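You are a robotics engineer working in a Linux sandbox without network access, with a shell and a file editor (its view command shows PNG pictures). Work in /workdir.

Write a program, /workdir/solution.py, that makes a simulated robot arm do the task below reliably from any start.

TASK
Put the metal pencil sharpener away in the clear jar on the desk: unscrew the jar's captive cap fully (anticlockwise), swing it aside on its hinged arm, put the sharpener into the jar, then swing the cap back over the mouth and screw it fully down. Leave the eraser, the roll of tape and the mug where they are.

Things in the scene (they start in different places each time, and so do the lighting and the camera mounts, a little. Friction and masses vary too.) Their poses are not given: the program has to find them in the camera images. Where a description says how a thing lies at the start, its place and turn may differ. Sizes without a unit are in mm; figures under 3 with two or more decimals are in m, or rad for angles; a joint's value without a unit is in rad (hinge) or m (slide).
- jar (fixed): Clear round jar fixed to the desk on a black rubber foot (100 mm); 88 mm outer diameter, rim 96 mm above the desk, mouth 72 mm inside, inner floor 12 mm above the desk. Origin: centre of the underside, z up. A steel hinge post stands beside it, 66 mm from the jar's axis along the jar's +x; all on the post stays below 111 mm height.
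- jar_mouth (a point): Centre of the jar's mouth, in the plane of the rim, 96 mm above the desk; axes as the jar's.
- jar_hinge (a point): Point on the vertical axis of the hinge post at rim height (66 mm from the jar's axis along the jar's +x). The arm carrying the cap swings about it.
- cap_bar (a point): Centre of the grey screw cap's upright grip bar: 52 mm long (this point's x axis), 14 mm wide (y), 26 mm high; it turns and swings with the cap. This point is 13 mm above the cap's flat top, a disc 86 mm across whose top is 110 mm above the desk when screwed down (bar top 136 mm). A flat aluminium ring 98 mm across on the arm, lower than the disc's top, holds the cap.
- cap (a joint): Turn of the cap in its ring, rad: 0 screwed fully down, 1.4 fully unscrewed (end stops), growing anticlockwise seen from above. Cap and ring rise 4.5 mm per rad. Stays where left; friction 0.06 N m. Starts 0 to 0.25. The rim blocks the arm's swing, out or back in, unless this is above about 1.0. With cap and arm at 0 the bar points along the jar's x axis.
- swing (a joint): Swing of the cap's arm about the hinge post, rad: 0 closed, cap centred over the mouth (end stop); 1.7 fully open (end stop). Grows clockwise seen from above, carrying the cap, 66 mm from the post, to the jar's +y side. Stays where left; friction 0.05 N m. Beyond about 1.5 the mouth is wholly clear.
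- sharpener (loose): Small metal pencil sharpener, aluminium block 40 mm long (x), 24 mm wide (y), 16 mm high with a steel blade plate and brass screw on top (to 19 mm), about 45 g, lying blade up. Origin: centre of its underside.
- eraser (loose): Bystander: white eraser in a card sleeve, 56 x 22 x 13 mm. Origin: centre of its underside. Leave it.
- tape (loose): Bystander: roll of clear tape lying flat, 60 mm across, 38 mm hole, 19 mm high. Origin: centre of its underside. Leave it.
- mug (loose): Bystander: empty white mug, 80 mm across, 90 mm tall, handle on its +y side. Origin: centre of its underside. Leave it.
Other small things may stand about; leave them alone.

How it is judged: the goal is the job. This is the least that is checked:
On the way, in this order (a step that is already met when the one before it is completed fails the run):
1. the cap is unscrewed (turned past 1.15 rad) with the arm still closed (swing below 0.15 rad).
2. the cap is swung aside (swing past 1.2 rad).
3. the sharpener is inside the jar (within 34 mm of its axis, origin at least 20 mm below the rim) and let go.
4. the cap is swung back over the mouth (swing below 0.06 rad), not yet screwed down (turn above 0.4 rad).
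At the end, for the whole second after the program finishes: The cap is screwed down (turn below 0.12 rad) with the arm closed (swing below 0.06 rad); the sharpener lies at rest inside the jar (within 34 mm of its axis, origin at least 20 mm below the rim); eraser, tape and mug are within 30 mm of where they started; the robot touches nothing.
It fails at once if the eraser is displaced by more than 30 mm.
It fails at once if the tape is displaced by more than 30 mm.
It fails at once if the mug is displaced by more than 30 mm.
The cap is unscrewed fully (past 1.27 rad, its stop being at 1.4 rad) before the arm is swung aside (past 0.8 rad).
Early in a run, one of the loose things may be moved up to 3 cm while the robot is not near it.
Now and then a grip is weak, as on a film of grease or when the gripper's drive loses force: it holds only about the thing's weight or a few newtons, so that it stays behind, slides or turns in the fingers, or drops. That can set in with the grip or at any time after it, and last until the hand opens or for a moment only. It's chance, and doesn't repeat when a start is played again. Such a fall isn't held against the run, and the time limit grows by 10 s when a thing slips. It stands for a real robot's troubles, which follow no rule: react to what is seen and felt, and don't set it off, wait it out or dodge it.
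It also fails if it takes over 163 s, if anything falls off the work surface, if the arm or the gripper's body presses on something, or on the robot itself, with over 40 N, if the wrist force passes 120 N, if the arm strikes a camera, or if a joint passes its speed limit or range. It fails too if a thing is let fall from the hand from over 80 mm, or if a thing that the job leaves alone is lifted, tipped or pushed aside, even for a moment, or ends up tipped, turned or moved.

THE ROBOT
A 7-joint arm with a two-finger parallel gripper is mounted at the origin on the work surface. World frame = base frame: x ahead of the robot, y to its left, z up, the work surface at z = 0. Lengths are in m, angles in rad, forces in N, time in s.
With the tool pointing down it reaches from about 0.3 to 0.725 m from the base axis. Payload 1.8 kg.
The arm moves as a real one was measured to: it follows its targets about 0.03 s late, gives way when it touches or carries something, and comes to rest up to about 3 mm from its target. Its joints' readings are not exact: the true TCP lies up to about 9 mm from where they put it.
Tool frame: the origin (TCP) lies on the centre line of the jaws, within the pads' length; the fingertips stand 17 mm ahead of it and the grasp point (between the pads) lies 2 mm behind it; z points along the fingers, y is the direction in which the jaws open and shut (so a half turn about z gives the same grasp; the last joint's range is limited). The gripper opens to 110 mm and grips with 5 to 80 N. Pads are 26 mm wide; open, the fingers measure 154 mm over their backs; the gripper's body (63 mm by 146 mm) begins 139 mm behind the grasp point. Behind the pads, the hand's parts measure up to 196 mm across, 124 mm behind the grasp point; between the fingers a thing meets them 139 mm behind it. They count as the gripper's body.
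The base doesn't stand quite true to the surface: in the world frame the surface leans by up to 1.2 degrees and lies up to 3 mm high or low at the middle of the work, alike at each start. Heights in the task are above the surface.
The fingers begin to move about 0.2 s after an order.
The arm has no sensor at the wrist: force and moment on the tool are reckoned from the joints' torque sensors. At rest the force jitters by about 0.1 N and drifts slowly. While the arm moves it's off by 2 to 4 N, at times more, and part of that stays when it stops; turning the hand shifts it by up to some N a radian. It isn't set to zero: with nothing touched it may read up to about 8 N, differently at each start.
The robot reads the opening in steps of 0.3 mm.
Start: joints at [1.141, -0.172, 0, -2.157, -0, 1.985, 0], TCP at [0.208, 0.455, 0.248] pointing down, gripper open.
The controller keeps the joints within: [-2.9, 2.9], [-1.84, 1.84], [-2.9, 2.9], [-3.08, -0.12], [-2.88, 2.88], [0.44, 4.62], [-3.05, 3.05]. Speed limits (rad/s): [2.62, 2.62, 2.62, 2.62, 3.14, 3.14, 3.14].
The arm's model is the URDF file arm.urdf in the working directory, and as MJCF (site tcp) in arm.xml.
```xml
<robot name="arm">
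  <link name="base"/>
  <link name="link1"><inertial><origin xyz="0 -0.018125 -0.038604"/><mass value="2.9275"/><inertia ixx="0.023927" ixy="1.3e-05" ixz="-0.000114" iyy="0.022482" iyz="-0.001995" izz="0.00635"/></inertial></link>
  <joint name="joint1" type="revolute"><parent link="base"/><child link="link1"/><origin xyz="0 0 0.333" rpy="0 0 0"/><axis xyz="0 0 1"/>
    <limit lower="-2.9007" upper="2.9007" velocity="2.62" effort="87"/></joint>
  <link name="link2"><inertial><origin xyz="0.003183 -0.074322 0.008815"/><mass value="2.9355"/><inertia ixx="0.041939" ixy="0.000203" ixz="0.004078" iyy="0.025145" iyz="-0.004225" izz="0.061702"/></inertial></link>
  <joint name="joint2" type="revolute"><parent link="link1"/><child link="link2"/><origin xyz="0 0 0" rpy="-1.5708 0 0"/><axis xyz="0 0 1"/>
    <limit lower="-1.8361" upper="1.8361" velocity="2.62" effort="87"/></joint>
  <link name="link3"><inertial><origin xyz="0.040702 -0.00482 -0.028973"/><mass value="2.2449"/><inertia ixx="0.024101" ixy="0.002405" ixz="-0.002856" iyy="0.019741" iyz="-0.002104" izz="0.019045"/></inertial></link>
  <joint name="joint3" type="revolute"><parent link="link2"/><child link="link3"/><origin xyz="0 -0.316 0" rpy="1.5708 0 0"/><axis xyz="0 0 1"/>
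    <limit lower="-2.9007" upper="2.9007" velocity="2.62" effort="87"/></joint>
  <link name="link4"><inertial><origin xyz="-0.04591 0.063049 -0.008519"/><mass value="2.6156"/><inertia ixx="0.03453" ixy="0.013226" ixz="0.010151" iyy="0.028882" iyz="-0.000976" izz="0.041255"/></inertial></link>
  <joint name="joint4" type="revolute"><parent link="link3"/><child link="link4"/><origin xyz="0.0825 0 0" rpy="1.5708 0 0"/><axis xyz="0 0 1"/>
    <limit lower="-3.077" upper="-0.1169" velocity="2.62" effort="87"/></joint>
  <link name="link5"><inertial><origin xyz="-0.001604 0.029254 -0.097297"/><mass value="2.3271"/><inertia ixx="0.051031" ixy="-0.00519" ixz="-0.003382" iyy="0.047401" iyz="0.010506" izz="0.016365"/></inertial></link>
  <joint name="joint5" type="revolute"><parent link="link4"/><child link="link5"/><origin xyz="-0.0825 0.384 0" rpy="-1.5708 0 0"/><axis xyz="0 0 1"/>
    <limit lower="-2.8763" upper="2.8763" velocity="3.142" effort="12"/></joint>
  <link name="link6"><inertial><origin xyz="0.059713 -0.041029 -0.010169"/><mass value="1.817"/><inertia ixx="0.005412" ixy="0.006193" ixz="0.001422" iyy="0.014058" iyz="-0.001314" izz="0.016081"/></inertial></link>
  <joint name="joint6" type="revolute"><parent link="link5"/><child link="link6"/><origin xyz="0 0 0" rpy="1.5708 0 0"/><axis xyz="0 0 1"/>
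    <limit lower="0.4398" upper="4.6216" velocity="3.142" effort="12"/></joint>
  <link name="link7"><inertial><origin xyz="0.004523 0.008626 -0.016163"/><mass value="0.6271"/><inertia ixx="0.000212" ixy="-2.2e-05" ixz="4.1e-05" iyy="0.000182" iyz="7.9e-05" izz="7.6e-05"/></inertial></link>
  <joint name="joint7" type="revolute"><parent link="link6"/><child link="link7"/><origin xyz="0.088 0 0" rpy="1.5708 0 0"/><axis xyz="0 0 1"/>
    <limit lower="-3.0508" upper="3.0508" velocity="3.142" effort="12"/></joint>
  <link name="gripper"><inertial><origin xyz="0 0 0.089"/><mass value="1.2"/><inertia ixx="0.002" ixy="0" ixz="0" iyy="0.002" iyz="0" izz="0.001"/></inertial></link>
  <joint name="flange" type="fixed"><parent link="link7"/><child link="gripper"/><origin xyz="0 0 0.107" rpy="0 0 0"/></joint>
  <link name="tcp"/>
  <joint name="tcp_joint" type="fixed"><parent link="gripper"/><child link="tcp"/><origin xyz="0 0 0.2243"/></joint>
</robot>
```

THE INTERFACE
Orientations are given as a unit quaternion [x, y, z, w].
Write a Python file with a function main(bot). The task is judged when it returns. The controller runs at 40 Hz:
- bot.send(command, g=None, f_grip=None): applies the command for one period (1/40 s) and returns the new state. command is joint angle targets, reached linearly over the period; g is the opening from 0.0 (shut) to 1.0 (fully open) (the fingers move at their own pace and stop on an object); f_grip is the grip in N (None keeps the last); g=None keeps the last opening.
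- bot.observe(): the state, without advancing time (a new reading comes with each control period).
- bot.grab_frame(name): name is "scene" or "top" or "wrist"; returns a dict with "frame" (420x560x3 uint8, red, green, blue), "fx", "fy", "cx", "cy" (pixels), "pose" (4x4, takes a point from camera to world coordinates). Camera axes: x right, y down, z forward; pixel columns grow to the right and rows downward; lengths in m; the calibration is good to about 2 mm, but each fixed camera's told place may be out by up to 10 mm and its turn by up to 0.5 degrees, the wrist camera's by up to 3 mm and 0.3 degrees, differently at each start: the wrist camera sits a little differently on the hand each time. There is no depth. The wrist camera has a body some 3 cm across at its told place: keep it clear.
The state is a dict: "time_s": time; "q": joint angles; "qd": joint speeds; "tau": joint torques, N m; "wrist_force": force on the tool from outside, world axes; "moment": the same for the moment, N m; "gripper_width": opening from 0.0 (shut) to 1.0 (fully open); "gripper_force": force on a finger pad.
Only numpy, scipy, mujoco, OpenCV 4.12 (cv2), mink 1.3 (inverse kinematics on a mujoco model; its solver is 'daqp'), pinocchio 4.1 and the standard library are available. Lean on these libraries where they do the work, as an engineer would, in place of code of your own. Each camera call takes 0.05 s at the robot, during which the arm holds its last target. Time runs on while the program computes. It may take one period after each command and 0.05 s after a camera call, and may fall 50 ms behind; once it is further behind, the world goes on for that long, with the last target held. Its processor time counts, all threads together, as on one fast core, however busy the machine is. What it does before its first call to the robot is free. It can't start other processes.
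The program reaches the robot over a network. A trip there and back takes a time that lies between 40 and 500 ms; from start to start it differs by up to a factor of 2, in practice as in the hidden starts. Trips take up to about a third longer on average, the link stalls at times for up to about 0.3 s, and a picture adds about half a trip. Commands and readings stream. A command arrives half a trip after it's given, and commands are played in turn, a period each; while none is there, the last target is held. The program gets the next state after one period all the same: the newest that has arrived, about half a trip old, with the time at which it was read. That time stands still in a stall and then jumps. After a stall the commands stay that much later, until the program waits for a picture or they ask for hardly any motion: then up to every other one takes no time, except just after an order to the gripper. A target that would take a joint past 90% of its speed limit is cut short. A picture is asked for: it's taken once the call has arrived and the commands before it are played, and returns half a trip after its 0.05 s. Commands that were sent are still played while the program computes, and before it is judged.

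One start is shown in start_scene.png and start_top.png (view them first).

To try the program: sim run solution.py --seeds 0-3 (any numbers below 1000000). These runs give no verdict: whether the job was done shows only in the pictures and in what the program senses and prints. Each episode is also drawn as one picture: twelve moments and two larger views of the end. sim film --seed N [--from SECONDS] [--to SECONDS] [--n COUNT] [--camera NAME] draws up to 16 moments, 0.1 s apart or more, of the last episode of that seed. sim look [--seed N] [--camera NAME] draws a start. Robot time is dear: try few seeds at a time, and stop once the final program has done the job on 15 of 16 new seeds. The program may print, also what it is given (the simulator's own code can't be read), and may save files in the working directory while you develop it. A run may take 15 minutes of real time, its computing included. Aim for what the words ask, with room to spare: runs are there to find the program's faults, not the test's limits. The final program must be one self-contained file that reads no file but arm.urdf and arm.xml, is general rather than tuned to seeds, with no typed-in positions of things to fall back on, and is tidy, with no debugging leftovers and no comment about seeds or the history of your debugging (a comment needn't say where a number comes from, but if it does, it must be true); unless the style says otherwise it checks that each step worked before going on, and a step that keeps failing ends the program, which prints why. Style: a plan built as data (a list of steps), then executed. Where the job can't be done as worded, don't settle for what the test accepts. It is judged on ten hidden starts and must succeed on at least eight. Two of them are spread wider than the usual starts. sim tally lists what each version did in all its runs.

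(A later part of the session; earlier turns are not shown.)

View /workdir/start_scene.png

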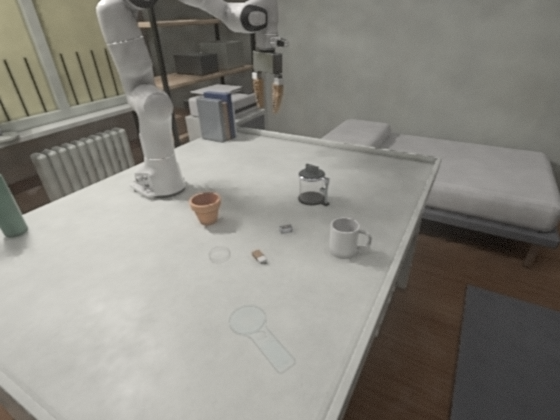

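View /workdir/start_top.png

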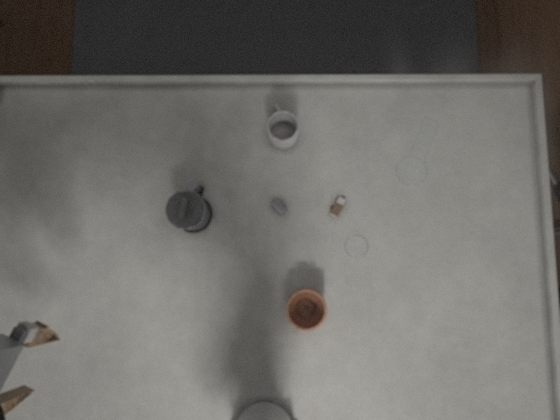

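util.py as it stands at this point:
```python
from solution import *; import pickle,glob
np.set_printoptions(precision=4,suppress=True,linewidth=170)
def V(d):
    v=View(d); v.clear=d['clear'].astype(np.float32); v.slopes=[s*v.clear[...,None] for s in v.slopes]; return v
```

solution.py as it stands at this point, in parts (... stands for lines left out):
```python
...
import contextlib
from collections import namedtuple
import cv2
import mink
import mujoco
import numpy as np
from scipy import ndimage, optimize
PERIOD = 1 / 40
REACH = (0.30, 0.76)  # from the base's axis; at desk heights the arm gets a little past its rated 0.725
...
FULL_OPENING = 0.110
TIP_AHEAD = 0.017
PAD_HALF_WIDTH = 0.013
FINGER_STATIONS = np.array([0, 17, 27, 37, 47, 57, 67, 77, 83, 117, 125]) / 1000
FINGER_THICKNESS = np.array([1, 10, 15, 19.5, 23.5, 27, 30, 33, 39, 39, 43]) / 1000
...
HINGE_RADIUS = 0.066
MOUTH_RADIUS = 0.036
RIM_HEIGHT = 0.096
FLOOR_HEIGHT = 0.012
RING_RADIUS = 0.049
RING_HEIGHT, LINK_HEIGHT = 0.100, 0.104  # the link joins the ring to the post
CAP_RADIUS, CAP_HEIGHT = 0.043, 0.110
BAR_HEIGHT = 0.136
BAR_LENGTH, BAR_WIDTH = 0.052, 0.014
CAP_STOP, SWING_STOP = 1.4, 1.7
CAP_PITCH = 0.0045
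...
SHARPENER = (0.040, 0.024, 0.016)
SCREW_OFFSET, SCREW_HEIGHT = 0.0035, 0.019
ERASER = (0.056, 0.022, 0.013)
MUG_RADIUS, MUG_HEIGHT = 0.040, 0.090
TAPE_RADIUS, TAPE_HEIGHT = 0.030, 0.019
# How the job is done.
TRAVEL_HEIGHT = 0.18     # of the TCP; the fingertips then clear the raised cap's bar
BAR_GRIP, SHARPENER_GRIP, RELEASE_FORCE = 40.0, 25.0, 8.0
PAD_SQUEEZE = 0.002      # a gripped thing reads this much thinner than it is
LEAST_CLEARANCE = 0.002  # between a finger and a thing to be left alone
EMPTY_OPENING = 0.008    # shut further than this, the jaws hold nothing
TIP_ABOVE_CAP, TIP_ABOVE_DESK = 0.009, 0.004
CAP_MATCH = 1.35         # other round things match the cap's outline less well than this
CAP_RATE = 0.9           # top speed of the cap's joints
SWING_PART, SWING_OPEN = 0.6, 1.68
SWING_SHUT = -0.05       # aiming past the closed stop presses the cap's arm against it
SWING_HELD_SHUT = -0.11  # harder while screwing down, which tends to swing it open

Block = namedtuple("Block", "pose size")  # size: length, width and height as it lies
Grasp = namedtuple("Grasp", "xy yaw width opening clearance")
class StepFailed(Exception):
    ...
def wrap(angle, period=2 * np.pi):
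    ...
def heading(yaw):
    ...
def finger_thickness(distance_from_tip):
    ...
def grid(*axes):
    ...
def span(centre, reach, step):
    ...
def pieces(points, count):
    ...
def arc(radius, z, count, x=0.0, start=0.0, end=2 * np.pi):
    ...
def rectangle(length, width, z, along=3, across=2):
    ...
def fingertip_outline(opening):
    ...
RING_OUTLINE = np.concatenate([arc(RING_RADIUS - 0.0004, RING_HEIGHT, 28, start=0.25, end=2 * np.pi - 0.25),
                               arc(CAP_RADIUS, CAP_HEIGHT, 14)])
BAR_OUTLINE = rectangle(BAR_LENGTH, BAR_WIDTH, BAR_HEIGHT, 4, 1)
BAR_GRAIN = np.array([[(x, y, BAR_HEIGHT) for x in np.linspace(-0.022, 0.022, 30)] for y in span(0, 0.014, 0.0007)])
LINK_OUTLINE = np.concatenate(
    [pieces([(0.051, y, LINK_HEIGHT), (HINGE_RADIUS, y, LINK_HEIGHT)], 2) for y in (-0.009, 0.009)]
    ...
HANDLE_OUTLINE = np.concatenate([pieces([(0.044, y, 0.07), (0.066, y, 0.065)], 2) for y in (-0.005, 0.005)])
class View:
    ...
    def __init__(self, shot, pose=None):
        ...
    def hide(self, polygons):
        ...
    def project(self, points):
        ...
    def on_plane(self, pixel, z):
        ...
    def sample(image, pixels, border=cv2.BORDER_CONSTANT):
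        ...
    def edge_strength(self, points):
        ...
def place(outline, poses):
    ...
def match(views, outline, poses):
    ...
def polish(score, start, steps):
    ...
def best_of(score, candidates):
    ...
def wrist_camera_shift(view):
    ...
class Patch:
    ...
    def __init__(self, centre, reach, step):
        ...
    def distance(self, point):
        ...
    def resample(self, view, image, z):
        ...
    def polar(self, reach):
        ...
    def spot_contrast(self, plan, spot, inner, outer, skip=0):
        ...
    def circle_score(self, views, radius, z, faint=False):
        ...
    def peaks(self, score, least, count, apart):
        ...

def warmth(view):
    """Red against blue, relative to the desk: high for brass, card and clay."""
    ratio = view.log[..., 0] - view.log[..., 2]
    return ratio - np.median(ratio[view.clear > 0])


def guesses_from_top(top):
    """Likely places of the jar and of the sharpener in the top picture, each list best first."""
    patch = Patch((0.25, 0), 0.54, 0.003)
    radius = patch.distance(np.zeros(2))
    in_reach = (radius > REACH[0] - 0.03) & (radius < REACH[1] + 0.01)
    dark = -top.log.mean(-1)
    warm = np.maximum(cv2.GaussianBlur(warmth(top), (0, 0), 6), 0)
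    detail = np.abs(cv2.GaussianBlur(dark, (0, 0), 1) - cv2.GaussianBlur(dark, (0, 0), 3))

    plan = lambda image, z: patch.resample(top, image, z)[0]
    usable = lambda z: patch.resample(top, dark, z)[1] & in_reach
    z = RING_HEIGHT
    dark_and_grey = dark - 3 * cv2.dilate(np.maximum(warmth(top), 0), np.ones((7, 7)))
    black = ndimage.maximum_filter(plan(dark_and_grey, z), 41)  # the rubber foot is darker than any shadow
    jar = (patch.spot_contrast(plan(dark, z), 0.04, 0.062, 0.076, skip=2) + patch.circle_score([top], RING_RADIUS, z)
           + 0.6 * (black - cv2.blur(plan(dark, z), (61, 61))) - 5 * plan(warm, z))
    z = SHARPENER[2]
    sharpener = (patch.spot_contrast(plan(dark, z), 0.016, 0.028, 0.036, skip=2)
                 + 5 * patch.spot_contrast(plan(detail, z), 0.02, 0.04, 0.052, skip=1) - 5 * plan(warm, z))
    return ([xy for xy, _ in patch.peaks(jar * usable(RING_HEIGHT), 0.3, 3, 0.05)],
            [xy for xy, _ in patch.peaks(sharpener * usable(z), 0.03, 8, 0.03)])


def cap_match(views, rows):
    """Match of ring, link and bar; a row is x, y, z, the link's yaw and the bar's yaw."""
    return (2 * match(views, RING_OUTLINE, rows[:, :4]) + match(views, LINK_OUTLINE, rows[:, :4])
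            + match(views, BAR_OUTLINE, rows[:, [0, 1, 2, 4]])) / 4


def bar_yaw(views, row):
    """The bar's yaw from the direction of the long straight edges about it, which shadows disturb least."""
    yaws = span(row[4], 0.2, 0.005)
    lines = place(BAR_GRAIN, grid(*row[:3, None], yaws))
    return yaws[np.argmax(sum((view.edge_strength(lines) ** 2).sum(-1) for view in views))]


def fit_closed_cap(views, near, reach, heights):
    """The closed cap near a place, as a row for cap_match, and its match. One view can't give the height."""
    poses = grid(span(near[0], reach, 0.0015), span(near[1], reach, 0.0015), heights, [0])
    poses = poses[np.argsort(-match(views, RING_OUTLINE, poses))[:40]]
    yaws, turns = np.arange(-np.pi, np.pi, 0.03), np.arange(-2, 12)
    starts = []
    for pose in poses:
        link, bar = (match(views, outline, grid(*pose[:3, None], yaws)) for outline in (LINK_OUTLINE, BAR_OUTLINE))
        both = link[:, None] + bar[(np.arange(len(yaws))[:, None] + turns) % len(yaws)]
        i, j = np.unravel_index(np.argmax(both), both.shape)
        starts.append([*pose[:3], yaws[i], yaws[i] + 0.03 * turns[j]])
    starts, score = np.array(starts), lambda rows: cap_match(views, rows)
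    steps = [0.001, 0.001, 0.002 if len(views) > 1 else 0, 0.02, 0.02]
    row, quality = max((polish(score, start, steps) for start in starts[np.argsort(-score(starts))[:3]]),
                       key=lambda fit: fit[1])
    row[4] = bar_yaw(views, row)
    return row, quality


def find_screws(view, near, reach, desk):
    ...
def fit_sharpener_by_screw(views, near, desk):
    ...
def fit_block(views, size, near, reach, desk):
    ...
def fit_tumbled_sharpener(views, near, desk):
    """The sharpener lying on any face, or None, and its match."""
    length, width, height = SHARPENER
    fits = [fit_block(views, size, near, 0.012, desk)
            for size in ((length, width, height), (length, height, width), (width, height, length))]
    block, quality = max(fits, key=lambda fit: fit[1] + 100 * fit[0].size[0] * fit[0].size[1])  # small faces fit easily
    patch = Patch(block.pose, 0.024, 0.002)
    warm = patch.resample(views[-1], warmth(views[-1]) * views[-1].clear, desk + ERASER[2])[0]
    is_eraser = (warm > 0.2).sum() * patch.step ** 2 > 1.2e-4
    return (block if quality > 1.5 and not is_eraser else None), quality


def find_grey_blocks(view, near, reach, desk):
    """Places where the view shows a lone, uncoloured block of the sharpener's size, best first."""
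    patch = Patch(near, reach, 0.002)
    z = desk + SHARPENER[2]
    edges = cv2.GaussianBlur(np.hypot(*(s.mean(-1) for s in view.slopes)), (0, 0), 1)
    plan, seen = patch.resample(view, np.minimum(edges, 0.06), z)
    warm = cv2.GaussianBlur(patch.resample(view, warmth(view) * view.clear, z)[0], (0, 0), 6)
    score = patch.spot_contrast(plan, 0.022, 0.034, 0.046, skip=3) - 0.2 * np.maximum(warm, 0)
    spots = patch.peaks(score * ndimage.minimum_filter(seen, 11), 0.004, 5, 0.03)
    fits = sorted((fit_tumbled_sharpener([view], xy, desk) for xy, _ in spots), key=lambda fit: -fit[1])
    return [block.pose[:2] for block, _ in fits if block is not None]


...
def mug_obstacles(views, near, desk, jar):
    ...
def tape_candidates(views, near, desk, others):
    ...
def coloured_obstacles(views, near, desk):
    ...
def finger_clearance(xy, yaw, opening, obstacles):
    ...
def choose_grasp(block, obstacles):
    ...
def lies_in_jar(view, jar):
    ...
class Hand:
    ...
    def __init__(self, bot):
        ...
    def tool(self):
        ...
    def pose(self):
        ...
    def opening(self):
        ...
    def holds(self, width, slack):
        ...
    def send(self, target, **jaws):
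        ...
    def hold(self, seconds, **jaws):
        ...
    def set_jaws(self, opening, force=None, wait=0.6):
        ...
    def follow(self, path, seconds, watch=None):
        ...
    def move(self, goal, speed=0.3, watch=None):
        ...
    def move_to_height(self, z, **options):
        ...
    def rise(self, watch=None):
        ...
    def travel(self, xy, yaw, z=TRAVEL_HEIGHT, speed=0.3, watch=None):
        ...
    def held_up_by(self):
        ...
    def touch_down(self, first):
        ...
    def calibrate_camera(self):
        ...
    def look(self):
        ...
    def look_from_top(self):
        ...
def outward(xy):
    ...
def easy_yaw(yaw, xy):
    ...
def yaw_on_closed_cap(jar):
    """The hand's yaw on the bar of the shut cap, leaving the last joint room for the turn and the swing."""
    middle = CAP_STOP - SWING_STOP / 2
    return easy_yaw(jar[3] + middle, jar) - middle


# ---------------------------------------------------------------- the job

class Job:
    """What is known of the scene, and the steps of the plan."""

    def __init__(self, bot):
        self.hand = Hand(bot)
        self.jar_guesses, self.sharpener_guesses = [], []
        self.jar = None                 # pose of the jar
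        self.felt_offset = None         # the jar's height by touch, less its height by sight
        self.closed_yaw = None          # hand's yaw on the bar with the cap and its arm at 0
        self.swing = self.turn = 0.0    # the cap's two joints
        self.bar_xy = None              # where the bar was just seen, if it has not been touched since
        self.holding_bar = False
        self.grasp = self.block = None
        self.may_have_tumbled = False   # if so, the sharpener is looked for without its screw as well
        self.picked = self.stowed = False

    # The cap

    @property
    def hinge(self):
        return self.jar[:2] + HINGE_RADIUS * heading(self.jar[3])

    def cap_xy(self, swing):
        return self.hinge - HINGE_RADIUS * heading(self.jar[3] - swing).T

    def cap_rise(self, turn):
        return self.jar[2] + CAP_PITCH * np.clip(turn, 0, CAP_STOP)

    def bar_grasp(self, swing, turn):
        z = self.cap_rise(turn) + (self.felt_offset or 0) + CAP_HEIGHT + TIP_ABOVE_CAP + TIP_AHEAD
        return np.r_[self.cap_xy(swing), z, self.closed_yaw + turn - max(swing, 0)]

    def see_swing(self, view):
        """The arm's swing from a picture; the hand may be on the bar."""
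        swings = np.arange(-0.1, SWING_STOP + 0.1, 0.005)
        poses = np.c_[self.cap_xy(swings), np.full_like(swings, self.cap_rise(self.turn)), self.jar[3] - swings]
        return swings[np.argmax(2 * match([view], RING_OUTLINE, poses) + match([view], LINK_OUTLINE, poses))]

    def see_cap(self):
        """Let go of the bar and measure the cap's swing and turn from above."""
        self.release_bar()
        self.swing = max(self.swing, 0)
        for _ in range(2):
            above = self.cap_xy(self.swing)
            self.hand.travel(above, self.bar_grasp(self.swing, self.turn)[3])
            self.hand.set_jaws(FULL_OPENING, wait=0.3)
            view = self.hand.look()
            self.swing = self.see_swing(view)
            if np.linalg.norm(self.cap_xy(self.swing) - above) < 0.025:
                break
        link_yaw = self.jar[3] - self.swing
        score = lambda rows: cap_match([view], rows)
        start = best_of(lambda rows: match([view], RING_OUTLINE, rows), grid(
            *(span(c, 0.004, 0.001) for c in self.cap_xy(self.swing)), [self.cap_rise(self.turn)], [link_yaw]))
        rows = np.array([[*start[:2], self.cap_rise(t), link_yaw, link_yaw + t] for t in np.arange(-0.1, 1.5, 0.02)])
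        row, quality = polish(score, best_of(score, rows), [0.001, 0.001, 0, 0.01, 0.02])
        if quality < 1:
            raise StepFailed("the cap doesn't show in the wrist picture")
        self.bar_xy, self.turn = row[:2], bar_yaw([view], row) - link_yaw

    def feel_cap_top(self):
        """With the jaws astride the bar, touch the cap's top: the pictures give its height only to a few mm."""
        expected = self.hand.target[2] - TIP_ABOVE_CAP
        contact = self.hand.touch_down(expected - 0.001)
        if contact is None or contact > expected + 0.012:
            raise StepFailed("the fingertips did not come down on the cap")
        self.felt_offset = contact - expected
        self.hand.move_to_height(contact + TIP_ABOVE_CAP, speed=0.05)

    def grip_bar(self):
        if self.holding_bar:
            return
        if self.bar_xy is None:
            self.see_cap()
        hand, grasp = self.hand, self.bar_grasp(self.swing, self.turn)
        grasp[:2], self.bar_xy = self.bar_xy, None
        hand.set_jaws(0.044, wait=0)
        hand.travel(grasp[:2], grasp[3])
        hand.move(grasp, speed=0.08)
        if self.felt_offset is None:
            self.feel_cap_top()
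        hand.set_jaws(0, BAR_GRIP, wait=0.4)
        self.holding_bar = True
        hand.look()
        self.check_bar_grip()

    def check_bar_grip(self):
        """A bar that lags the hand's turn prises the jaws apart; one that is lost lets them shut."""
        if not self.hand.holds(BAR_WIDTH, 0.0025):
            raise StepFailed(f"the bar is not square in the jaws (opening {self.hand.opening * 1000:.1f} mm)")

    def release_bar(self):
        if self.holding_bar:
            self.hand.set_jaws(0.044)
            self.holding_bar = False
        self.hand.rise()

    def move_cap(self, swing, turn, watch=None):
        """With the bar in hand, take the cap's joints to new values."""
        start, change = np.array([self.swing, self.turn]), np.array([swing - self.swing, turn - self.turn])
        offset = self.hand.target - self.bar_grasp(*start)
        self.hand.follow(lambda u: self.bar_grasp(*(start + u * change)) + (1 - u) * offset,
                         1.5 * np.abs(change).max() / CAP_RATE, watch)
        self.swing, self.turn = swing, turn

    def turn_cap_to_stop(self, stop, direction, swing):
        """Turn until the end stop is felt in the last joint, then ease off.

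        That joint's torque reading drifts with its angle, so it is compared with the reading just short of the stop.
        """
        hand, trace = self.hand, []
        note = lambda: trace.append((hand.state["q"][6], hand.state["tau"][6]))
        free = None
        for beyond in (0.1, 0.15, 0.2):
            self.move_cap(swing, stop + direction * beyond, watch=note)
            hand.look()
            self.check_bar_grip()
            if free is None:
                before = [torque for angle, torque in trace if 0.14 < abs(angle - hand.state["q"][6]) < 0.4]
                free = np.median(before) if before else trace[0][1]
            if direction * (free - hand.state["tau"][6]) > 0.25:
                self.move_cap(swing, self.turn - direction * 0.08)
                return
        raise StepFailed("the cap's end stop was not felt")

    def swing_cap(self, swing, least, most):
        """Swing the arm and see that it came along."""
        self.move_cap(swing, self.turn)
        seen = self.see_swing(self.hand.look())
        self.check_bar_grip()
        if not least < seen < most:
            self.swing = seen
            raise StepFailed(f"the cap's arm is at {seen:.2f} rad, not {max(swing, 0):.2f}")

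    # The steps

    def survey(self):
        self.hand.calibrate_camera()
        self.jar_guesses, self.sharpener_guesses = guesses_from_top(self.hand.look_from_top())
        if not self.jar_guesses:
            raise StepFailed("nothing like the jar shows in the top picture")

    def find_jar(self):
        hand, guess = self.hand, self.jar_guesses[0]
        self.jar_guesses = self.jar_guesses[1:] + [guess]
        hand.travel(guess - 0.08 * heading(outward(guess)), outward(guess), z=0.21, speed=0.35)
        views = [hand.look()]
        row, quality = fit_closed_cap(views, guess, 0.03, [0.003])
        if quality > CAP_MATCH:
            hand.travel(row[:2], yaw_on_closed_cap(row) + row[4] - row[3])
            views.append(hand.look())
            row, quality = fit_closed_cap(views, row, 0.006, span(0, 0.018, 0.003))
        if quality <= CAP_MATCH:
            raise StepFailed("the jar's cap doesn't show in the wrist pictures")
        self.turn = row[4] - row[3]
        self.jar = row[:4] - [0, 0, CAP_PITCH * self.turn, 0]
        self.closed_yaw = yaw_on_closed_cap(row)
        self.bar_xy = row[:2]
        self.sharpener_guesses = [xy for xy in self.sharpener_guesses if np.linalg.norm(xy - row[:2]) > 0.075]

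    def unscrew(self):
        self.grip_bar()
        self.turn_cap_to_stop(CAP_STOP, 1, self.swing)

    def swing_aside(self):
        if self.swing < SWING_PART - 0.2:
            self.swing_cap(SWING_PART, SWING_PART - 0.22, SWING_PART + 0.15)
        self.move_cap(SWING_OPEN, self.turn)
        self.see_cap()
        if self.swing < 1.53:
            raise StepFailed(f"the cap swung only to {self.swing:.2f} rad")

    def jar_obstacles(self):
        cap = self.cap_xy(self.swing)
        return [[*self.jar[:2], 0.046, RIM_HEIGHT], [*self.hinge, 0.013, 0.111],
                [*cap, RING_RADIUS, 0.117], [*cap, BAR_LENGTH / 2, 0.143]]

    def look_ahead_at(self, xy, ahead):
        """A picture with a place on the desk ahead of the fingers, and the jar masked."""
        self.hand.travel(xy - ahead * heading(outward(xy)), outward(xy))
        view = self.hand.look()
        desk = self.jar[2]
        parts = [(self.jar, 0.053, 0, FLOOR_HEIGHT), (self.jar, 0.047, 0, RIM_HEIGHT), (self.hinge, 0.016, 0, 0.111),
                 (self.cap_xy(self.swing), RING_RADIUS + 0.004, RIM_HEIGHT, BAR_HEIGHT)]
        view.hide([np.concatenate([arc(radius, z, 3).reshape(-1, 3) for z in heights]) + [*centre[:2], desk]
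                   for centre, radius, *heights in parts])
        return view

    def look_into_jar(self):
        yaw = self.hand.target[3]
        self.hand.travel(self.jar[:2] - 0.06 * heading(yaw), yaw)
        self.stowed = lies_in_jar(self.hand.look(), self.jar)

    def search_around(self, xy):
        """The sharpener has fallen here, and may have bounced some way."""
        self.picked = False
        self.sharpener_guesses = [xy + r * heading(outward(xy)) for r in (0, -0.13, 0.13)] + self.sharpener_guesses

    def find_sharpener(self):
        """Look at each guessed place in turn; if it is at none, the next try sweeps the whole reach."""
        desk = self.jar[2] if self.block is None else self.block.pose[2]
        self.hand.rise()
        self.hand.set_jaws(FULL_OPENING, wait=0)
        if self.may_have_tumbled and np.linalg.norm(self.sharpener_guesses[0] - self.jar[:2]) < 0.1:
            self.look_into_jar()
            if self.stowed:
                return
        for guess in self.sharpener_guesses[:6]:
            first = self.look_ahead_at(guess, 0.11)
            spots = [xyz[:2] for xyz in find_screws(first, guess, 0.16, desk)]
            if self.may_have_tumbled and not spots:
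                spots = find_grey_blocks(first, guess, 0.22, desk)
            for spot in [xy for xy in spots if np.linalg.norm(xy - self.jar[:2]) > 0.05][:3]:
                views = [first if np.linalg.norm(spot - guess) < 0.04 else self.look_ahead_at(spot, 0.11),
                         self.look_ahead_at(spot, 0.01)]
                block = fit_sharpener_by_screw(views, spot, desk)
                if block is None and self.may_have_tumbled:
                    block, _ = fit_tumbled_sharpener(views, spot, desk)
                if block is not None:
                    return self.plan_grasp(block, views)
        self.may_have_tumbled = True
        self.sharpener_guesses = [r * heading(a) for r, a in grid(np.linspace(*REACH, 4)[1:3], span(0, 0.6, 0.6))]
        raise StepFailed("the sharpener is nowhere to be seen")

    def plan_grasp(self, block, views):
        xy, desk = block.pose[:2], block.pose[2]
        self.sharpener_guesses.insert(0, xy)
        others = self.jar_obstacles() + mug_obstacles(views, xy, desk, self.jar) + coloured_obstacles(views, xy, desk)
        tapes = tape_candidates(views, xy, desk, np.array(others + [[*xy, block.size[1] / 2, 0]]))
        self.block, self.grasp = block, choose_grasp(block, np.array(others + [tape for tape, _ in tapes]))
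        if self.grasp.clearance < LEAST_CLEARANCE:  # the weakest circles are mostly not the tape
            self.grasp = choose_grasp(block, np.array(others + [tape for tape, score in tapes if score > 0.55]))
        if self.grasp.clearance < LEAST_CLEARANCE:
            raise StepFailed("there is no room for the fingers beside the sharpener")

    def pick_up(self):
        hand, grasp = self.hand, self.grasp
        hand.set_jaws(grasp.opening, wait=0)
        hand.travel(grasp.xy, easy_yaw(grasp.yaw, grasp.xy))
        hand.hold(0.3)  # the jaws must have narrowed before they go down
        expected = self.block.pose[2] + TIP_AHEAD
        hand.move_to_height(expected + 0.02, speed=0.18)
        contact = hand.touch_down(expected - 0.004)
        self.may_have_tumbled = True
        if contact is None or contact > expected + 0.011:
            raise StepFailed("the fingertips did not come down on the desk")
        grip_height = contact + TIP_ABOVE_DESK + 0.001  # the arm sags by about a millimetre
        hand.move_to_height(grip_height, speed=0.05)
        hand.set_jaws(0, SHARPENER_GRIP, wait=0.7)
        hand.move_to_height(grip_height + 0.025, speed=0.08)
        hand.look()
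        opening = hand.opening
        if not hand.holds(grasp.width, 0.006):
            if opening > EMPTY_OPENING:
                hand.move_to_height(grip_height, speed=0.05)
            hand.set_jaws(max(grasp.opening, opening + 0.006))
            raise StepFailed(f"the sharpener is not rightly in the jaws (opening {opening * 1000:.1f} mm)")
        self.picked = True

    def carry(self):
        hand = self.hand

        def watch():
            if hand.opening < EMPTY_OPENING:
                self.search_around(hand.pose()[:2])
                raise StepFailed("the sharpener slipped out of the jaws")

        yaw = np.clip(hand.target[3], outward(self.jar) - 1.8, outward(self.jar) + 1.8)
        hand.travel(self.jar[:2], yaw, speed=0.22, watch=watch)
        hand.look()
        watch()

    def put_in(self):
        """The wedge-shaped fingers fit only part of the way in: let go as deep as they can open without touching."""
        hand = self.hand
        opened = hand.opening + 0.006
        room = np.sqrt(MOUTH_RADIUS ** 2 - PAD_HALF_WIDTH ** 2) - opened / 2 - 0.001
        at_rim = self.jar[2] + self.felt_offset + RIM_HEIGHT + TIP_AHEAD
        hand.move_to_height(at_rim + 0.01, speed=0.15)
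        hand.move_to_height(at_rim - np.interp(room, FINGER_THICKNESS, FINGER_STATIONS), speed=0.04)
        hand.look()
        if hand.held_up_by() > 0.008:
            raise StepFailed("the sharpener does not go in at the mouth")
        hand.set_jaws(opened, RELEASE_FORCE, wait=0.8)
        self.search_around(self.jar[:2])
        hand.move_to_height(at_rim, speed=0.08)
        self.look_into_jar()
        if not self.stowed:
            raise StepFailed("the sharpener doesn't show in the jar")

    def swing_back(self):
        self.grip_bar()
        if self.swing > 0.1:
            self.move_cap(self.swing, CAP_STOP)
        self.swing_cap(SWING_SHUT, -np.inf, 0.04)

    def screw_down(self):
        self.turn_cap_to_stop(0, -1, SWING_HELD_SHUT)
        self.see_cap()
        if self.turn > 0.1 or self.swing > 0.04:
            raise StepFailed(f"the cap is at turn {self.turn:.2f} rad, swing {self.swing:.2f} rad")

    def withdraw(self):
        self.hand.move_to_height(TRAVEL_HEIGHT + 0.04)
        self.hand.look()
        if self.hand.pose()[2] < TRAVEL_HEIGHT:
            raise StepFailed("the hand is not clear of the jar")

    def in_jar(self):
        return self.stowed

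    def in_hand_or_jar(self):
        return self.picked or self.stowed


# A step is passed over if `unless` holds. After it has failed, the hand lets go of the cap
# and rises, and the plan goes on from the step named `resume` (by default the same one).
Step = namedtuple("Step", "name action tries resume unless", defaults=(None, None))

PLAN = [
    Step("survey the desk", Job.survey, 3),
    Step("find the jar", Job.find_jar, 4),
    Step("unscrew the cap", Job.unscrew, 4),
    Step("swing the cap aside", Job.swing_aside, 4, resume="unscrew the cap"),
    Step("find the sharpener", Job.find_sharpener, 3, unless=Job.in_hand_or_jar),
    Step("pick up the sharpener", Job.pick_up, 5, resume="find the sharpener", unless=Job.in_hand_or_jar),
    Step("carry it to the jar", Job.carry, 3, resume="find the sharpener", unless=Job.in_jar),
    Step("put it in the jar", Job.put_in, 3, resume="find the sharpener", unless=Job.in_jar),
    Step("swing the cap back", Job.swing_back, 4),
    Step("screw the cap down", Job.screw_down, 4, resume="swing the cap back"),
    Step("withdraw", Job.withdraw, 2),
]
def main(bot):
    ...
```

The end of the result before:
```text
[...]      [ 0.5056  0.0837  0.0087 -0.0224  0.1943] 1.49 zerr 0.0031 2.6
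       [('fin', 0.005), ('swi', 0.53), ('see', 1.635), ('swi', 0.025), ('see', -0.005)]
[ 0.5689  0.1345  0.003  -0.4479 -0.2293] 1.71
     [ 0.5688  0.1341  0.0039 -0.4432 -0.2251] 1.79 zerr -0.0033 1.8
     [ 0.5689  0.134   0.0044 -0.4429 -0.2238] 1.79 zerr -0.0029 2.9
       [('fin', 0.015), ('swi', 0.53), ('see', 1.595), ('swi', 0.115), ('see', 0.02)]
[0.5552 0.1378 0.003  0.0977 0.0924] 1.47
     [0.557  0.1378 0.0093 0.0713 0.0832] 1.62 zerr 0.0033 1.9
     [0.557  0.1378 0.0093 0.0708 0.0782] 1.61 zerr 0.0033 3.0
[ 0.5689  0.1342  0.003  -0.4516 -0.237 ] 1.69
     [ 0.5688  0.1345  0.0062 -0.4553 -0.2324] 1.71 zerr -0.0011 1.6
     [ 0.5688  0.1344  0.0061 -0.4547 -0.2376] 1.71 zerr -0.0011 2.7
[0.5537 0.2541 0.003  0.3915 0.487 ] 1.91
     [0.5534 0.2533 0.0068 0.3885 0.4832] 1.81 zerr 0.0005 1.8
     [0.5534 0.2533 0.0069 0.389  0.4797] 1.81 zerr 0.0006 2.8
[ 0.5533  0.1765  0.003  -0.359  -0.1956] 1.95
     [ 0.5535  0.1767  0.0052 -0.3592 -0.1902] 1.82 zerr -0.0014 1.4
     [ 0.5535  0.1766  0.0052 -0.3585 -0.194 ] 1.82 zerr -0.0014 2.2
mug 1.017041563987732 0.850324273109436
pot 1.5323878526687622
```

```bash
cd /workdir; python - <<'E'
exec(open('ed.py').read())
rep("def guesses_from_top(",'''def is_grey(view, near, z):
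    """Whether there is hardly anything warm in colour about a place at height z."""
    patch = Patch(near, 0.024, 0.002)
    warm = patch.resample(view, warmth(view) * view.clear, z)[0]
    return (warm > 0.2).sum() * patch.step ** 2 < 1.2e-4


def guesses_from_top(''')
between("    patch = Patch(block.pose, 0.024, 0.002)","def find_grey_blocks",'''    return (block if quality > 1.5 and is_grey(views[-1], block.pose, desk + ERASER[2]) else None), quality


''')
rep("CAP_MATCH = 1.35         # other round things match the cap's outline less well than this","CAP_MATCH = 1.1          # least match of the cap's outline")
rep("        if quality > CAP_MATCH:\n","        if quality > CAP_MATCH and is_grey(views[0], row, CAP_HEIGHT):\n")
rep("        if quality <= CAP_MATCH:\n","        if len(views) < 2 or quality < CAP_MATCH:\n")
between("    def swing_cap(","    # The steps","")
between("    def swing_aside(","        self.move_cap(SWING_OPEN",'''    def swing_aside(self):
        """Swing part of the way and see that the cap comes along, then the rest."""
        if self.swing < SWING_PART / 2:
            self.move_cap(SWING_PART, self.turn)
            seen = self.see_swing(self.hand.look())
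            self.check_bar_grip()
            if seen < SWING_PART / 2:
                self.swing = seen
                raise StepFailed("the cap did not swing with the hand")
''')
between("    def swing_back(","        self.turn_cap_to_stop(0",'''    def swing_back(self):
        self.grip_bar()
        if self.swing > 0.1:
            self.move_cap(self.swing, CAP_STOP)
        self.move_cap(SWING_SHUT, self.turn)
        self.see_cap()
        if self.swing > 0.08:
            raise StepFailed(f"the cap is still {self.swing:.2f} rad from over the mouth")

    def screw_down(self):
        self.grip_bar()
        if self.swing > 0.1:
            self.move_cap(self.swing, CAP_STOP)
        self.move_cap(SWING_SHUT, self.turn)
''')
rep('''    def swing_back(self):
        self.grip_bar()
        if self.swing > 0.1:
            self.move_cap(self.swing, CAP_STOP)
        self.move_cap(SWING_SHUT, self.turn)
''','''    def swing_back(self):
        self.press_cap_shut()
''')
rep('''    def screw_down(self):
        self.grip_bar()
        if self.swing > 0.1:
            self.move_cap(self.swing, CAP_STOP)
        self.move_cap(SWING_SHUT, self.turn)
''','''    def screw_down(self):
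        self.press_cap_shut()
''')
rep("    # The steps\n",'''    def press_cap_shut(self):
        """Grip the bar and bring the cap's arm against its closed stop, over the rim if need be."""
        self.grip_bar()
        if self.swing > 0.1:
            self.move_cap(self.swing, CAP_STOP)
        self.move_cap(SWING_SHUT, self.turn)

    # The steps
''')
rep('Job.screw_down, 4, resume="swing the cap back")','Job.screw_down, 4)')
rep("""        if self.swing < SWING_PART / 2:
            self.move_cap(SWING_PART""","""        if self.swing < SWING_PART / 2:
            self.move_cap(SWING_PART""")
save()
E
grep -n "swing_cap\|SWING_STOP\|BAR_LENGTH" solution.py; awk 'length>120' solution.py; md5sum solution.py
cat solution.py devtail.py > dev.py; rm d/r_*; sim run dev.py --seeds 2000,34 | grep -v "find_jar t\|withdraw t\|look_ahead\|_obstacles\|tape_c"
```

```text
38:BAR_LENGTH, BAR_WIDTH = 0.052, 0.014
39:CAP_STOP, SWING_STOP = 1.4, 1.7
126:BAR_OUTLINE = rectangle(BAR_LENGTH, BAR_WIDTH, BAR_HEIGHT, 4, 1)
648:    middle = CAP_STOP - SWING_STOP / 2
688:        swings = np.arange(-0.1, SWING_STOP + 0.1, 0.005)
833:                [*cap, RING_RADIUS, 0.117], [*cap, BAR_LENGTH / 2, 0.143]]
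612cf8d609088a42962e10210da6cae6  solution.py
seed 2000: ran (73.21 s, 0.73 s of it while the program computed)
  peaks (forces smoothed over 0.04 s; joint_speed as a share of its limit): {'wrist_N': 10.17, 'joint_speed': 0.51}
  printed:
           wrist_camera_shift (array([-0.0009, -0.0004, -0.0004]), np.float64(2.5066823959350586))
       0.0 s  done: survey the desk
           fit_closed_cap (array([ 0.5063,  0.0833,  0.003 , -0.0107,  0.2073]), np.float64(1.2801322937011719))
           fit_closed_cap (array([ 0.5054,  0.0835,  0.0072, -0.0187,  0.1814]), np.float64(1.4981355667114258))
       8.3 s  done: find the jar
        #2 touch_down t=11.7 z=0.1333 dev=[-0.7 -0.6  0.1] F=[ 1.5 -1.1  1.9] t7=0.16 w=44.1
        #3 touch_down t=13.6 z=0.1323 dev=[-0.8 -0.6  3.1] F=[ 0.5 -1.9  7.3] t7=0.30 w=44.1
        #4 grip_bar t=15.7 z=0.1411 dev=[-0.4  0.2 -0.2] F=[ 3.2 -1.2  1.2] t7=0.11 w=11.6
        #5 turn_cap_to_stop t=19.3 z=0.1469 dev=[-2.3  0.9  0.2] F=[ 0.3 -0.7  1.9] t7=-0.83 w=11.9
      19.6 s  done: unscrew the cap
        #6 swing_aside t=22.0 z=0.1469 dev=[-3.5 -0.3  0.2] F=[-2.5 -2.2  2.8] t7=-0.03 w=11.9
           held swing 0.520
        #7 see_cap t=26.9 z=0.1793 dev=[-0.3  0.7 -0.7] F=[ 2.  -1.   0.8] t7=0.19 w=110.1
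           cap swing 1.625 turn 1.357 off [-0.5  0.6]
      26.9 s  done: swing the cap aside
           fit_sharpener_by_screw Block(pose=array([ 0.4928, -0.07  ,  0.0048,  2.2397]), size=(0.04, 0.024, 0.016))
           choose_grasp Grasp(xy=array([ 0.4928, -0.07  ]), yaw=np.float64(2.239727082976219), width=0.024, opening=np.float64(0.04), clearance=np.float64(0.06374190341243105))
      31.9 s  done: find the sharpener
        #10 touch_down t=36.3 z=0.0215 dev=[-0.6 -0.1  3.7] F=[ 1.1 -0.9  8.6] t7=0.09 w=40.0
        #11 pick_up t=39.4 z=0.0509 dev=[-1.1  0.  -0.6] F=[ 4.3  0.9 -0.2] t7=-0.19 w=21.7
      39.4 s  done: pick up the sharpener
        #12 carry t=42.9 z=0.1790 dev=[-0.1  0.1 -1. ] F=[ 0.9 -1.1  0.5] t7=0.55 w=21.7
      42.9 s  done: carry it to the jar
        #13 put_in t=46.5 z=0.0820 dev=[-0.7 -0.1 -0.1] F=[ 2.  -1.3  1.5] t7=0.27 w=21.7
        #14 look_into_jar t=50.2 z=0.1793 dev=[-0.4  0.3 -0.7] F=[ 3.2 -2.1  0. ] t7=0.34 w=27.6
           lies_in_jar True
      50.2 s  done: put it in the jar
        #15 grip_bar t=53.3 z=0.1454 dev=[ 0.2  1.2 -1.1] F=[ 2.   0.1 -0.4] t7=0.11 w=11.9
        #16 see_cap t=59.6 z=0.1790 dev=[-0.5 -0.4 -1. ] F=[ 2.9 -3.4  0.7] t7=0.20 w=110.1
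           cap swing 0.030 turn 1.000 off [-0.7 -0.3]
      59.6 s  done: swing the cap back
        #17 grip_bar t=62.5 z=0.1431 dev=[-2.   0.6 -1.8] F=[ 1.2  0.1 -1.2] t7=-0.30 w=12.1
        #18 turn_cap_to_stop t=66.1 z=0.1391 dev=[-2.4  8.3 -1.4] F=[ 0.6  8.3 -4.2] t7=0.93 w=12.6
        #19 see_cap t=69.6 z=0.1792 dev=[-0.2  0.5 -0.8] F=[ 3.  -2.5 -0. ] t7=0.38 w=110.1
           cap swing 0.000 turn 0.034 off [-0.3 -0.3]
      69.6 s  done: screw the cap down
      71.3 s  done: withdraw
    d/r_505_83.pkl
seed 34: ran (74.88 s, 0.72 s of it while the program computed)
  peaks (forces smoothed over 0.04 s; joint_speed as a share of its limit): {'wrist_N': 10.33, 'joint_speed': 0.55}
  printed:
           wrist_camera_shift (array([ 0.0018,  0.0007, -0.0024]), np.float64(2.563152313232422))
       0.0 s  done: survey the desk
           fit_closed_cap (array([0.5333, 0.1489, 0.003 , 0.1247, 0.3119]), np.float64(1.697732925415039))
           fit_closed_cap (array([0.5338, 0.1489, 0.0078, 0.1363, 0.2961]), np.float64(1.9154884815216064))
       6.8 s  done: find the jar
        #2 touch_down t=10.2 z=0.1340 dev=[-0.7 -0.5  0.2] F=[-0.2  2.1  1. ] t7=0.59 w=44.1
        #3 touch_down t=11.9 z=0.1331 dev=[-0.7 -0.5  3.3] F=[-1.   1.5  6.7] t7=0.60 w=44.1
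        #4 grip_bar t=14.0 z=0.1419 dev=[-0.8  0.9 -0.2] F=[-0.7  2.  -0.6] t7=0.50 w=11.6
        #5 turn_cap_to_stop t=17.6 z=0.1478 dev=[-3.5  1.5  0.1] F=[-3.   2.1  1. ] t7=-0.92 w=12.1
      18.0 s  done: unscrew the cap
        #6 swing_aside t=20.4 z=0.1478 dev=[-3.6 -0.2  0.1] F=[-4.8 -1.   1.1] t7=0.43 w=11.9
           held swing 0.515
        #7 see_cap t=25.2 z=0.1793 dev=[-0.5  0.9 -0.7] F=[ 2.3  1.4 -1.6] t7=0.36 w=110.1
           cap swing 1.630 turn 1.373 off [-1.2  0.6]
      25.2 s  done: swing the cap aside
           fit_sharpener_by_screw Block(pose=array([ 0.6574, -0.1515,  0.0104,  0.2321]), size=(0.04, 0.024, 0.016))
           choose_grasp Grasp(xy=array([ 0.6574, -0.1515]), yaw=np.float64(0.23206443463087825), width=0.024, opening=np.float64(0.04), clearance=np.float64(0.04866119772220496))
      31.6 s  done: find the sharpener
        #10 touch_down t=36.0 z=0.0261 dev=[-1.   0.   2.7] F=[-1.5  1.   5.7] t7=0.48 w=40.0
        #11 pick_up t=38.9 z=0.0550 dev=[-1.1  0.  -1.1] F=[-0.5  1.4 -0.3] t7=0.52 w=21.7
      38.9 s  done: pick up the sharpener
        #12 carry t=43.6 z=0.1791 dev=[-0.3 -0.7 -0.9] F=[-1.2  1.6 -1.3] t7=0.58 w=21.7
      43.6 s  done: carry it to the jar
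        #13 put_in t=47.1 z=0.0828 dev=[-0.9 -0.7 -0.2] F=[0.6 0.2 0.5] t7=0.39 w=21.7
        #14 look_into_jar t=51.0 z=0.1796 dev=[-0.1 -0.  -0.4] F=[ 0.6  1.3 -1. ] t7=0.54 w=27.6
           lies_in_jar True
      51.0 s  done: put it in the jar
        #15 grip_bar t=54.3 z=0.1467 dev=[-0.7  0.2 -0.9] F=[ 1.   1.5 -1.3] t7=0.43 w=11.9
        #16 see_cap t=60.5 z=0.1791 dev=[-0.4 -0.4 -0.9] F=[-1.8  1.1  0.7] t7=0.19 w=110.1
           cap swing 0.040 turn 1.411 off [-1.3  0.4]
      60.5 s  done: swing the cap back
        #17 grip_bar t=63.3 z=0.1473 dev=[-2.2 -0.2 -0.4] F=[-1.7  0.9 -1. ] t7=0.08 w=11.9
        #18 turn_cap_to_stop t=67.7 z=0.1413 dev=[-2.9  9.1 -0.1] F=[-3.   9.1 -0.6] t7=1.37 w=12.1
        #19 see_cap t=71.1 z=0.1793 dev=[-0.3  0.5 -0.7] F=[-1.2  1.  -0.4] t7=0.73 w=110.1
           cap swing 0.000 turn 0.035 off [-0.3 -0.6]
      71.1 s  done: screw the cap down
      73.0 s  done: withdraw
    d/r_533_148.pkl
seed 34 drawn, picture: /workdir/pics/film_36_34.png
seed 2000 drawn, picture: /workdir/pics/film_36_2000.png
2 run
```

```bash
cd /workdir; cat > t18.py <<'E'
from util import *
I=[]
for fn in sorted(glob.glob('d/r_*')):
    L=pickle.load(open(fn,'rb')); j=L['jar']
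    for k,d in enumerate(L['views']):
        if d['who']=='see_cap':
            v=V(d); t=d['target']; z=j[2]+(.006 if k<18 else 0)
            p=best_of(lambda p:match([v],RING_OUTLINE,p),grid(span(t[0],.008,.001),span(t[1],.008,.001),[z],[j[3]]))
            Y=span(t[3],1.5,.05); P=grid(*p[:3,None],Y); a=match([v],BAR_OUTLINE,P); b=(v.edge_strength(place(BAR_GRAIN,P))**2).mean(-1)
            f=lambda s:[(round(float(Y[i]-t[3]),2),round(float(s[i]),2)) for i in sorted([i for i in range(1,len(s)-1) if s[i-1]<s[i]>s[i+1]],key=lambda i:-s[i])[:3]]
            print(fn,k,f(a),f(b))
            u=v.project(np.r_[p[:2],.125]).astype(int); im=cv2.resize(v.rgb[u[1]-65:u[1]+65,u[0]-65:u[0]+65,::-1],None,fx=3,fy=3,interpolation=cv2.INTER_CUBIC); I.append(np.clip(im*1.8,0,255).astype(np.uint8))
cv2.imwrite('m.png',np.vstack([np.hstack(I[:3]),np.hstack(I[3:6])]))
E
python t18.py
```

View /workdir/m.png

```text
d/r_505_83.pkl 7 [(-0.2, 0.94), (0.2, 0.9), (0.0, 0.85)] [(0.0, 0.96), (1.1, 0.22), (-1.2, 0.16)]
d/r_505_83.pkl 16 [(0.4, 0.87), (0.15, 0.85), (-0.3, 0.74)] [(-0.05, 0.94), (1.1, 0.15), (-0.9, 0.13)]
d/r_505_83.pkl 19 [(0.05, 1.18), (-0.05, 1.17), (0.15, 1.07)] [(0.05, 1.09), (-1.35, 0.13)]
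d/r_533_148.pkl 7 [(-0.15, 1.31), (0.0, 1.18), (0.1, 1.16)] [(0.0, 1.58), (-1.35, 0.21), (-1.1, 0.19)]
d/r_533_148.pkl 16 [(-0.15, 1.35), (0.1, 1.33), (0.0, 1.32)] [(0.0, 1.63), (-1.4, 0.19)]
d/r_533_148.pkl 19 [(0.0, 1.47), (0.1, 1.45), (0.7, 0.83)] [(0.05, 1.43), (-1.2, 0.1)]
```

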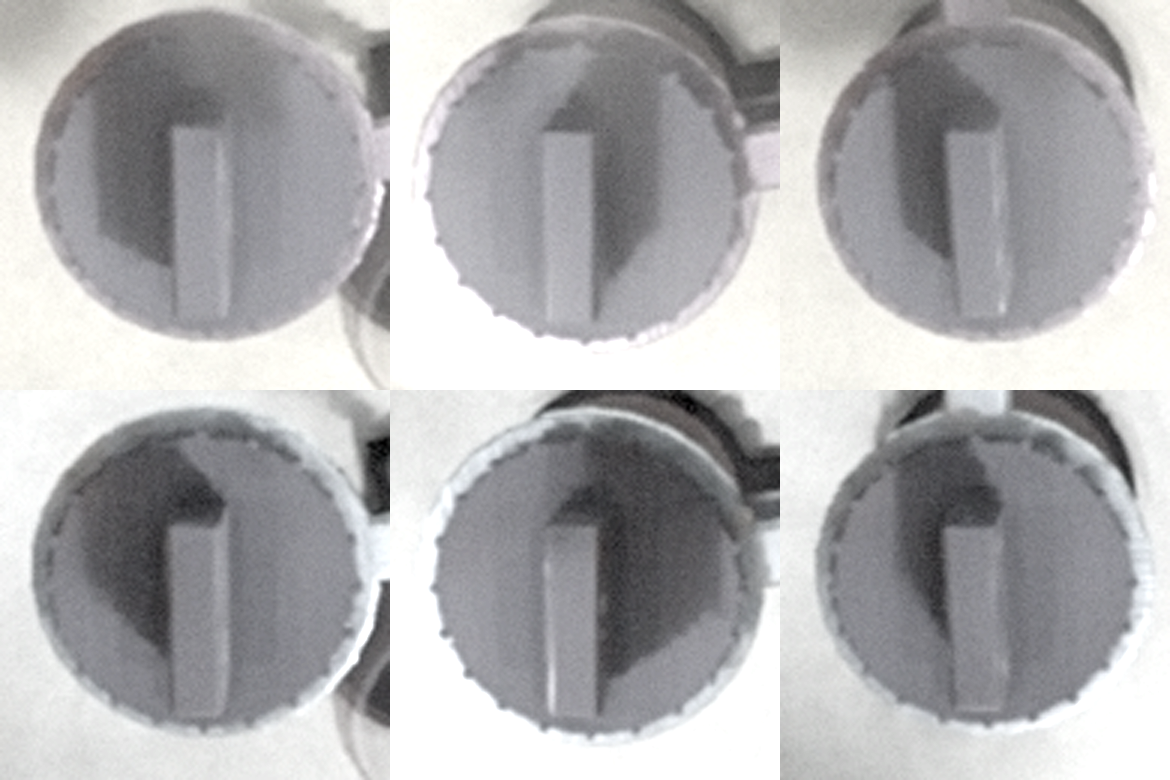

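```bash
cd /workdir; python - <<'E'
exec(open('ed.py').read())
between("def bar_yaw(","def fit_closed_cap",'''def bar_yaw(views, pose):
    """The bar's yaw, given the pose of the link, from the direction of the long straight edges on the cap."""
    yaws = pose[3] + np.arange(-0.15, CAP_STOP + 0.15, 0.008)
    lines = place(BAR_GRAIN, grid(*pose[:3, None], yaws))
    return yaws[np.argmax(sum((view.edge_strength(lines) ** 2).sum(-1) for view in views))]


''')
between("        score = lambda rows: cap_match([view], rows)","    def feel_cap_top",'''        score = lambda poses: match([view], RING_OUTLINE, poses)
        near = grid(*(span(c, 0.004, 0.001) for c in self.cap_xy(self.swing)), [self.cap_rise(self.turn)], [link_yaw])
        pose, quality = polish(score, best_of(score, near), [0.0005, 0.0005, 0, 0])
        if quality < 0.9:
            raise StepFailed("the cap doesn't show in the wrist picture")
        self.bar_xy, self.turn = pose[:2], bar_yaw([view], pose) - link_yaw

''')
save()
E
cat > t19.py <<'E'
from util import *
class H:
    def __getattr__(s,k): return lambda *a,**kw: None
for fn in sorted(glob.glob('d/r_*')):
    L=pickle.load(open(fn,'rb')); job=Job.__new__(Job); job.jar=L['jar']; job.hand=H(); job.holding_bar=False; job.closed_yaw=job.jar[3]; job.felt_offset=0
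    print(fit_closed_cap([V(d) for d in L['views'][:2]],job.jar,.006,span(0,.018,.003)))
    for (k,d),(s,t) in zip([(k,d) for k,d in enumerate(L['views']) if d['who']=='see_cap'],((1.68,1.42),(-.05,1.4),(-.1,0))):
        job.swing,job.turn=s,t; job.hand.look=lambda:V(d); job.see_cap(); print(k,job.swing,job.turn,job.bar_xy-job.cap_xy(job.swing))
E
python t19.py; awk 'length>120' solution.py; md5sum solution.py; for r in 3000-3003 3004-3007; do sim run solution.py --seeds $r | grep -v "done: \(survey\|find\|carry\|swing\|unscrew\|pick\|withdraw\)\|printed"; done
```

```text
(array([ 0.5054,  0.0835,  0.0072, -0.0179,  0.1841]), np.float64(1.498184323310852))
7 1.6250000000000013 1.3540000000000014 [-0.0008  0.0022]
16 0.03000000000000011 1.3460000000000014 [0.0002 0.0001]
19 8.326672684688674e-17 0.03400000000000017 [-0.0003 -0.    ]
(array([0.5338, 0.1489, 0.0079, 0.1354, 0.2974]), np.float64(1.9156737327575684))
7 1.6300000000000014 1.3780000000000014 [-0.0008  0.0011]
16 0.04000000000000012 1.4180000000000015 [-0.0014  0.0004]
19 8.326672684688674e-17 0.010000000000000148 [-0.0004 -0.0004]
4768122b4e2dfcec098dc7139773719c  solution.py
seed 3000: ran (78.43 s, 1.05 s of it while the program computed)
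  peaks (forces smoothed over 0.04 s; joint_speed as a share of its limit): {'wrist_N': 11.92, 'joint_speed': 0.5}
      54.2 s  done: put it in the jar
      74.7 s  done: screw the cap down
seed 3001: ran (75.35 s, 1.02 s of it while the program computed)
  peaks (forces smoothed over 0.04 s; joint_speed as a share of its limit): {'wrist_N': 10.74, 'joint_speed': 0.47}
      51.7 s  done: put it in the jar
      71.7 s  done: screw the cap down
seed 3002: ran (76.67 s, 1.04 s of it while the program computed)
  peaks (forces smoothed over 0.04 s; joint_speed as a share of its limit): {'wrist_N': 15.67, 'joint_speed': 0.51}
      52.8 s  done: put it in the jar
      73.0 s  done: screw the cap down
seed 3003: ran (72.88 s, 0.99 s of it while the program computed)
  peaks (forces smoothed over 0.04 s; joint_speed as a share of its limit): {'wrist_N': 10.53, 'joint_speed': 0.58}
      49.2 s  done: put it in the jar
      69.4 s  done: screw the cap down
seed 3000 drawn, picture: /workdir/pics/film_40_3000.png
seed 3001 drawn, picture: /workdir/pics/film_40_3001.png
seed 3002 drawn, picture: /workdir/pics/film_40_3002.png
seed 3003 drawn, picture: /workdir/pics/film_40_3003.png
4 run
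seed 3004: ran (70.72 s, 0.92 s of it while the program computed)
  peaks (forces smoothed over 0.04 s; joint_speed as a share of its limit): {'wrist_N': 12.25, 'joint_speed': 0.52}
      48.5 s  done: put it in the jar
      67.4 s  done: screw the cap down
seed 3005: ran (78.35 s, 0.84 s of it while the program computed)
  peaks (forces smoothed over 0.04 s; joint_speed as a share of its limit): {'wrist_N': 10.54, 'joint_speed': 0.53}
      54.1 s  done: put it in the jar
      74.7 s  done: screw the cap down
seed 3006: ran (69.07 s, 1.03 s of it while the program computed)
  peaks (forces smoothed over 0.04 s; joint_speed as a share of its limit): {'wrist_N': 12.75, 'joint_speed': 0.45}
      46.3 s  done: put it in the jar
      65.7 s  done: screw the cap down
seed 3007: ran (74.53 s, 0.91 s of it while the program computed)
  peaks (forces smoothed over 0.04 s; joint_speed as a share of its limit): {'wrist_N': 13.27, 'joint_speed': 0.52}
      50.3 s  done: put it in the jar
      70.8 s  done: screw the cap down
seed 3004 drawn, picture: /workdir/pics/film_44_3004.png
seed 3005 drawn, picture: /workdir/pics/film_44_3005.png
seed 3006 drawn, picture: /workdir/pics/film_44_3006.png
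seed 3007 drawn, picture: /workdir/pics/film_44_3007.png
4 run
```

```bash
cd /workdir; for r in 3008-3011 3012-3015; do sim run solution.py --seeds $r | grep -v "done: \(survey\|find\|carry\|swing\|unscrew\|pick\|withdraw\)\|printed"; done
```

```text
seed 3008: ran (76.04 s, 0.86 s of it while the program computed)
  peaks (forces smoothed over 0.04 s; joint_speed as a share of its limit): {'wrist_N': 10.32, 'joint_speed': 0.5}
      52.1 s  done: put it in the jar
      72.0 s  done: screw the cap down
seed 3009: ran (72.22 s, 0.98 s of it while the program computed)
  peaks (forces smoothed over 0.04 s; joint_speed as a share of its limit): {'wrist_N': 9.51, 'joint_speed': 0.53}
      48.1 s  done: put it in the jar
      68.3 s  done: screw the cap down
seed 3010: ran (32.92 s, 1.0 s of it while the program computed)
  peaks (forces smoothed over 0.04 s; joint_speed as a share of its limit): {'wrist_N': 38.72, 'joint_speed': 0.39}
       5.7 s  failed: find the jar: the jar's cap doesn't show in the wrist pictures
      13.1 s  failed: unscrew the cap: the fingertips did not come down on the cap
      19.0 s  failed: unscrew the cap: the fingertips did not come down on the cap
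      24.7 s  failed: unscrew the cap: the fingertips did not come down on the cap
      30.4 s  failed: unscrew the cap: the fingertips did not come down on the cap
    Giving up: could not unscrew the cap in 4 tries: the fingertips did not come down on the cap
seed 3011: ran (71.09 s, 0.98 s of it while the program computed)
  peaks (forces smoothed over 0.04 s; joint_speed as a share of its limit): {'wrist_N': 12.39, 'joint_speed': 0.44}
      47.4 s  done: put it in the jar
      66.5 s  done: screw the cap down
seed 3008 drawn, picture: /workdir/pics/film_48_3008.png
seed 3009 drawn, picture: /workdir/pics/film_48_3009.png
seed 3010 drawn, picture: /workdir/pics/film_48_3010.png
seed 3011 drawn, picture: /workdir/pics/film_48_3011.png
4 run
seed 3012: ran (69.77 s, 0.82 s of it while the program computed)
  peaks (forces smoothed over 0.04 s; joint_speed as a share of its limit): {'wrist_N': 15.74, 'joint_speed': 0.48}
      46.7 s  done: put it in the jar
      66.2 s  done: screw the cap down
seed 3013: ran (71.05 s, 0.75 s of it while the program computed)
  peaks (forces smoothed over 0.04 s; joint_speed as a share of its limit): {'wrist_N': 12.47, 'joint_speed': 0.5}
      47.8 s  done: put it in the jar
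      67.5 s  done: screw the cap down
seed 3014: ran (66.32 s, 0.72 s of it while the program computed)
  peaks (forces smoothed over 0.04 s; joint_speed as a share of its limit): {'wrist_N': 16.32, 'joint_speed': 0.53}
      44.3 s  done: put it in the jar
      63.1 s  done: screw the cap down
seed 3015: ran (76.08 s, 0.77 s of it while the program computed)
  peaks (forces smoothed over 0.04 s; joint_speed as a share of its limit): {'wrist_N': 9.74, 'joint_speed': 0.48}
      51.9 s  done: put it in the jar
      72.4 s  done: screw the cap down
seed 3012 drawn, picture: /workdir/pics/film_52_3012.png
seed 3013 drawn, picture: /workdir/pics/film_52_3013.png
seed 3014 drawn, picture: /workdir/pics/film_52_3014.png
seed 3015 drawn, picture: /workdir/pics/film_52_3015.png
4 run
```

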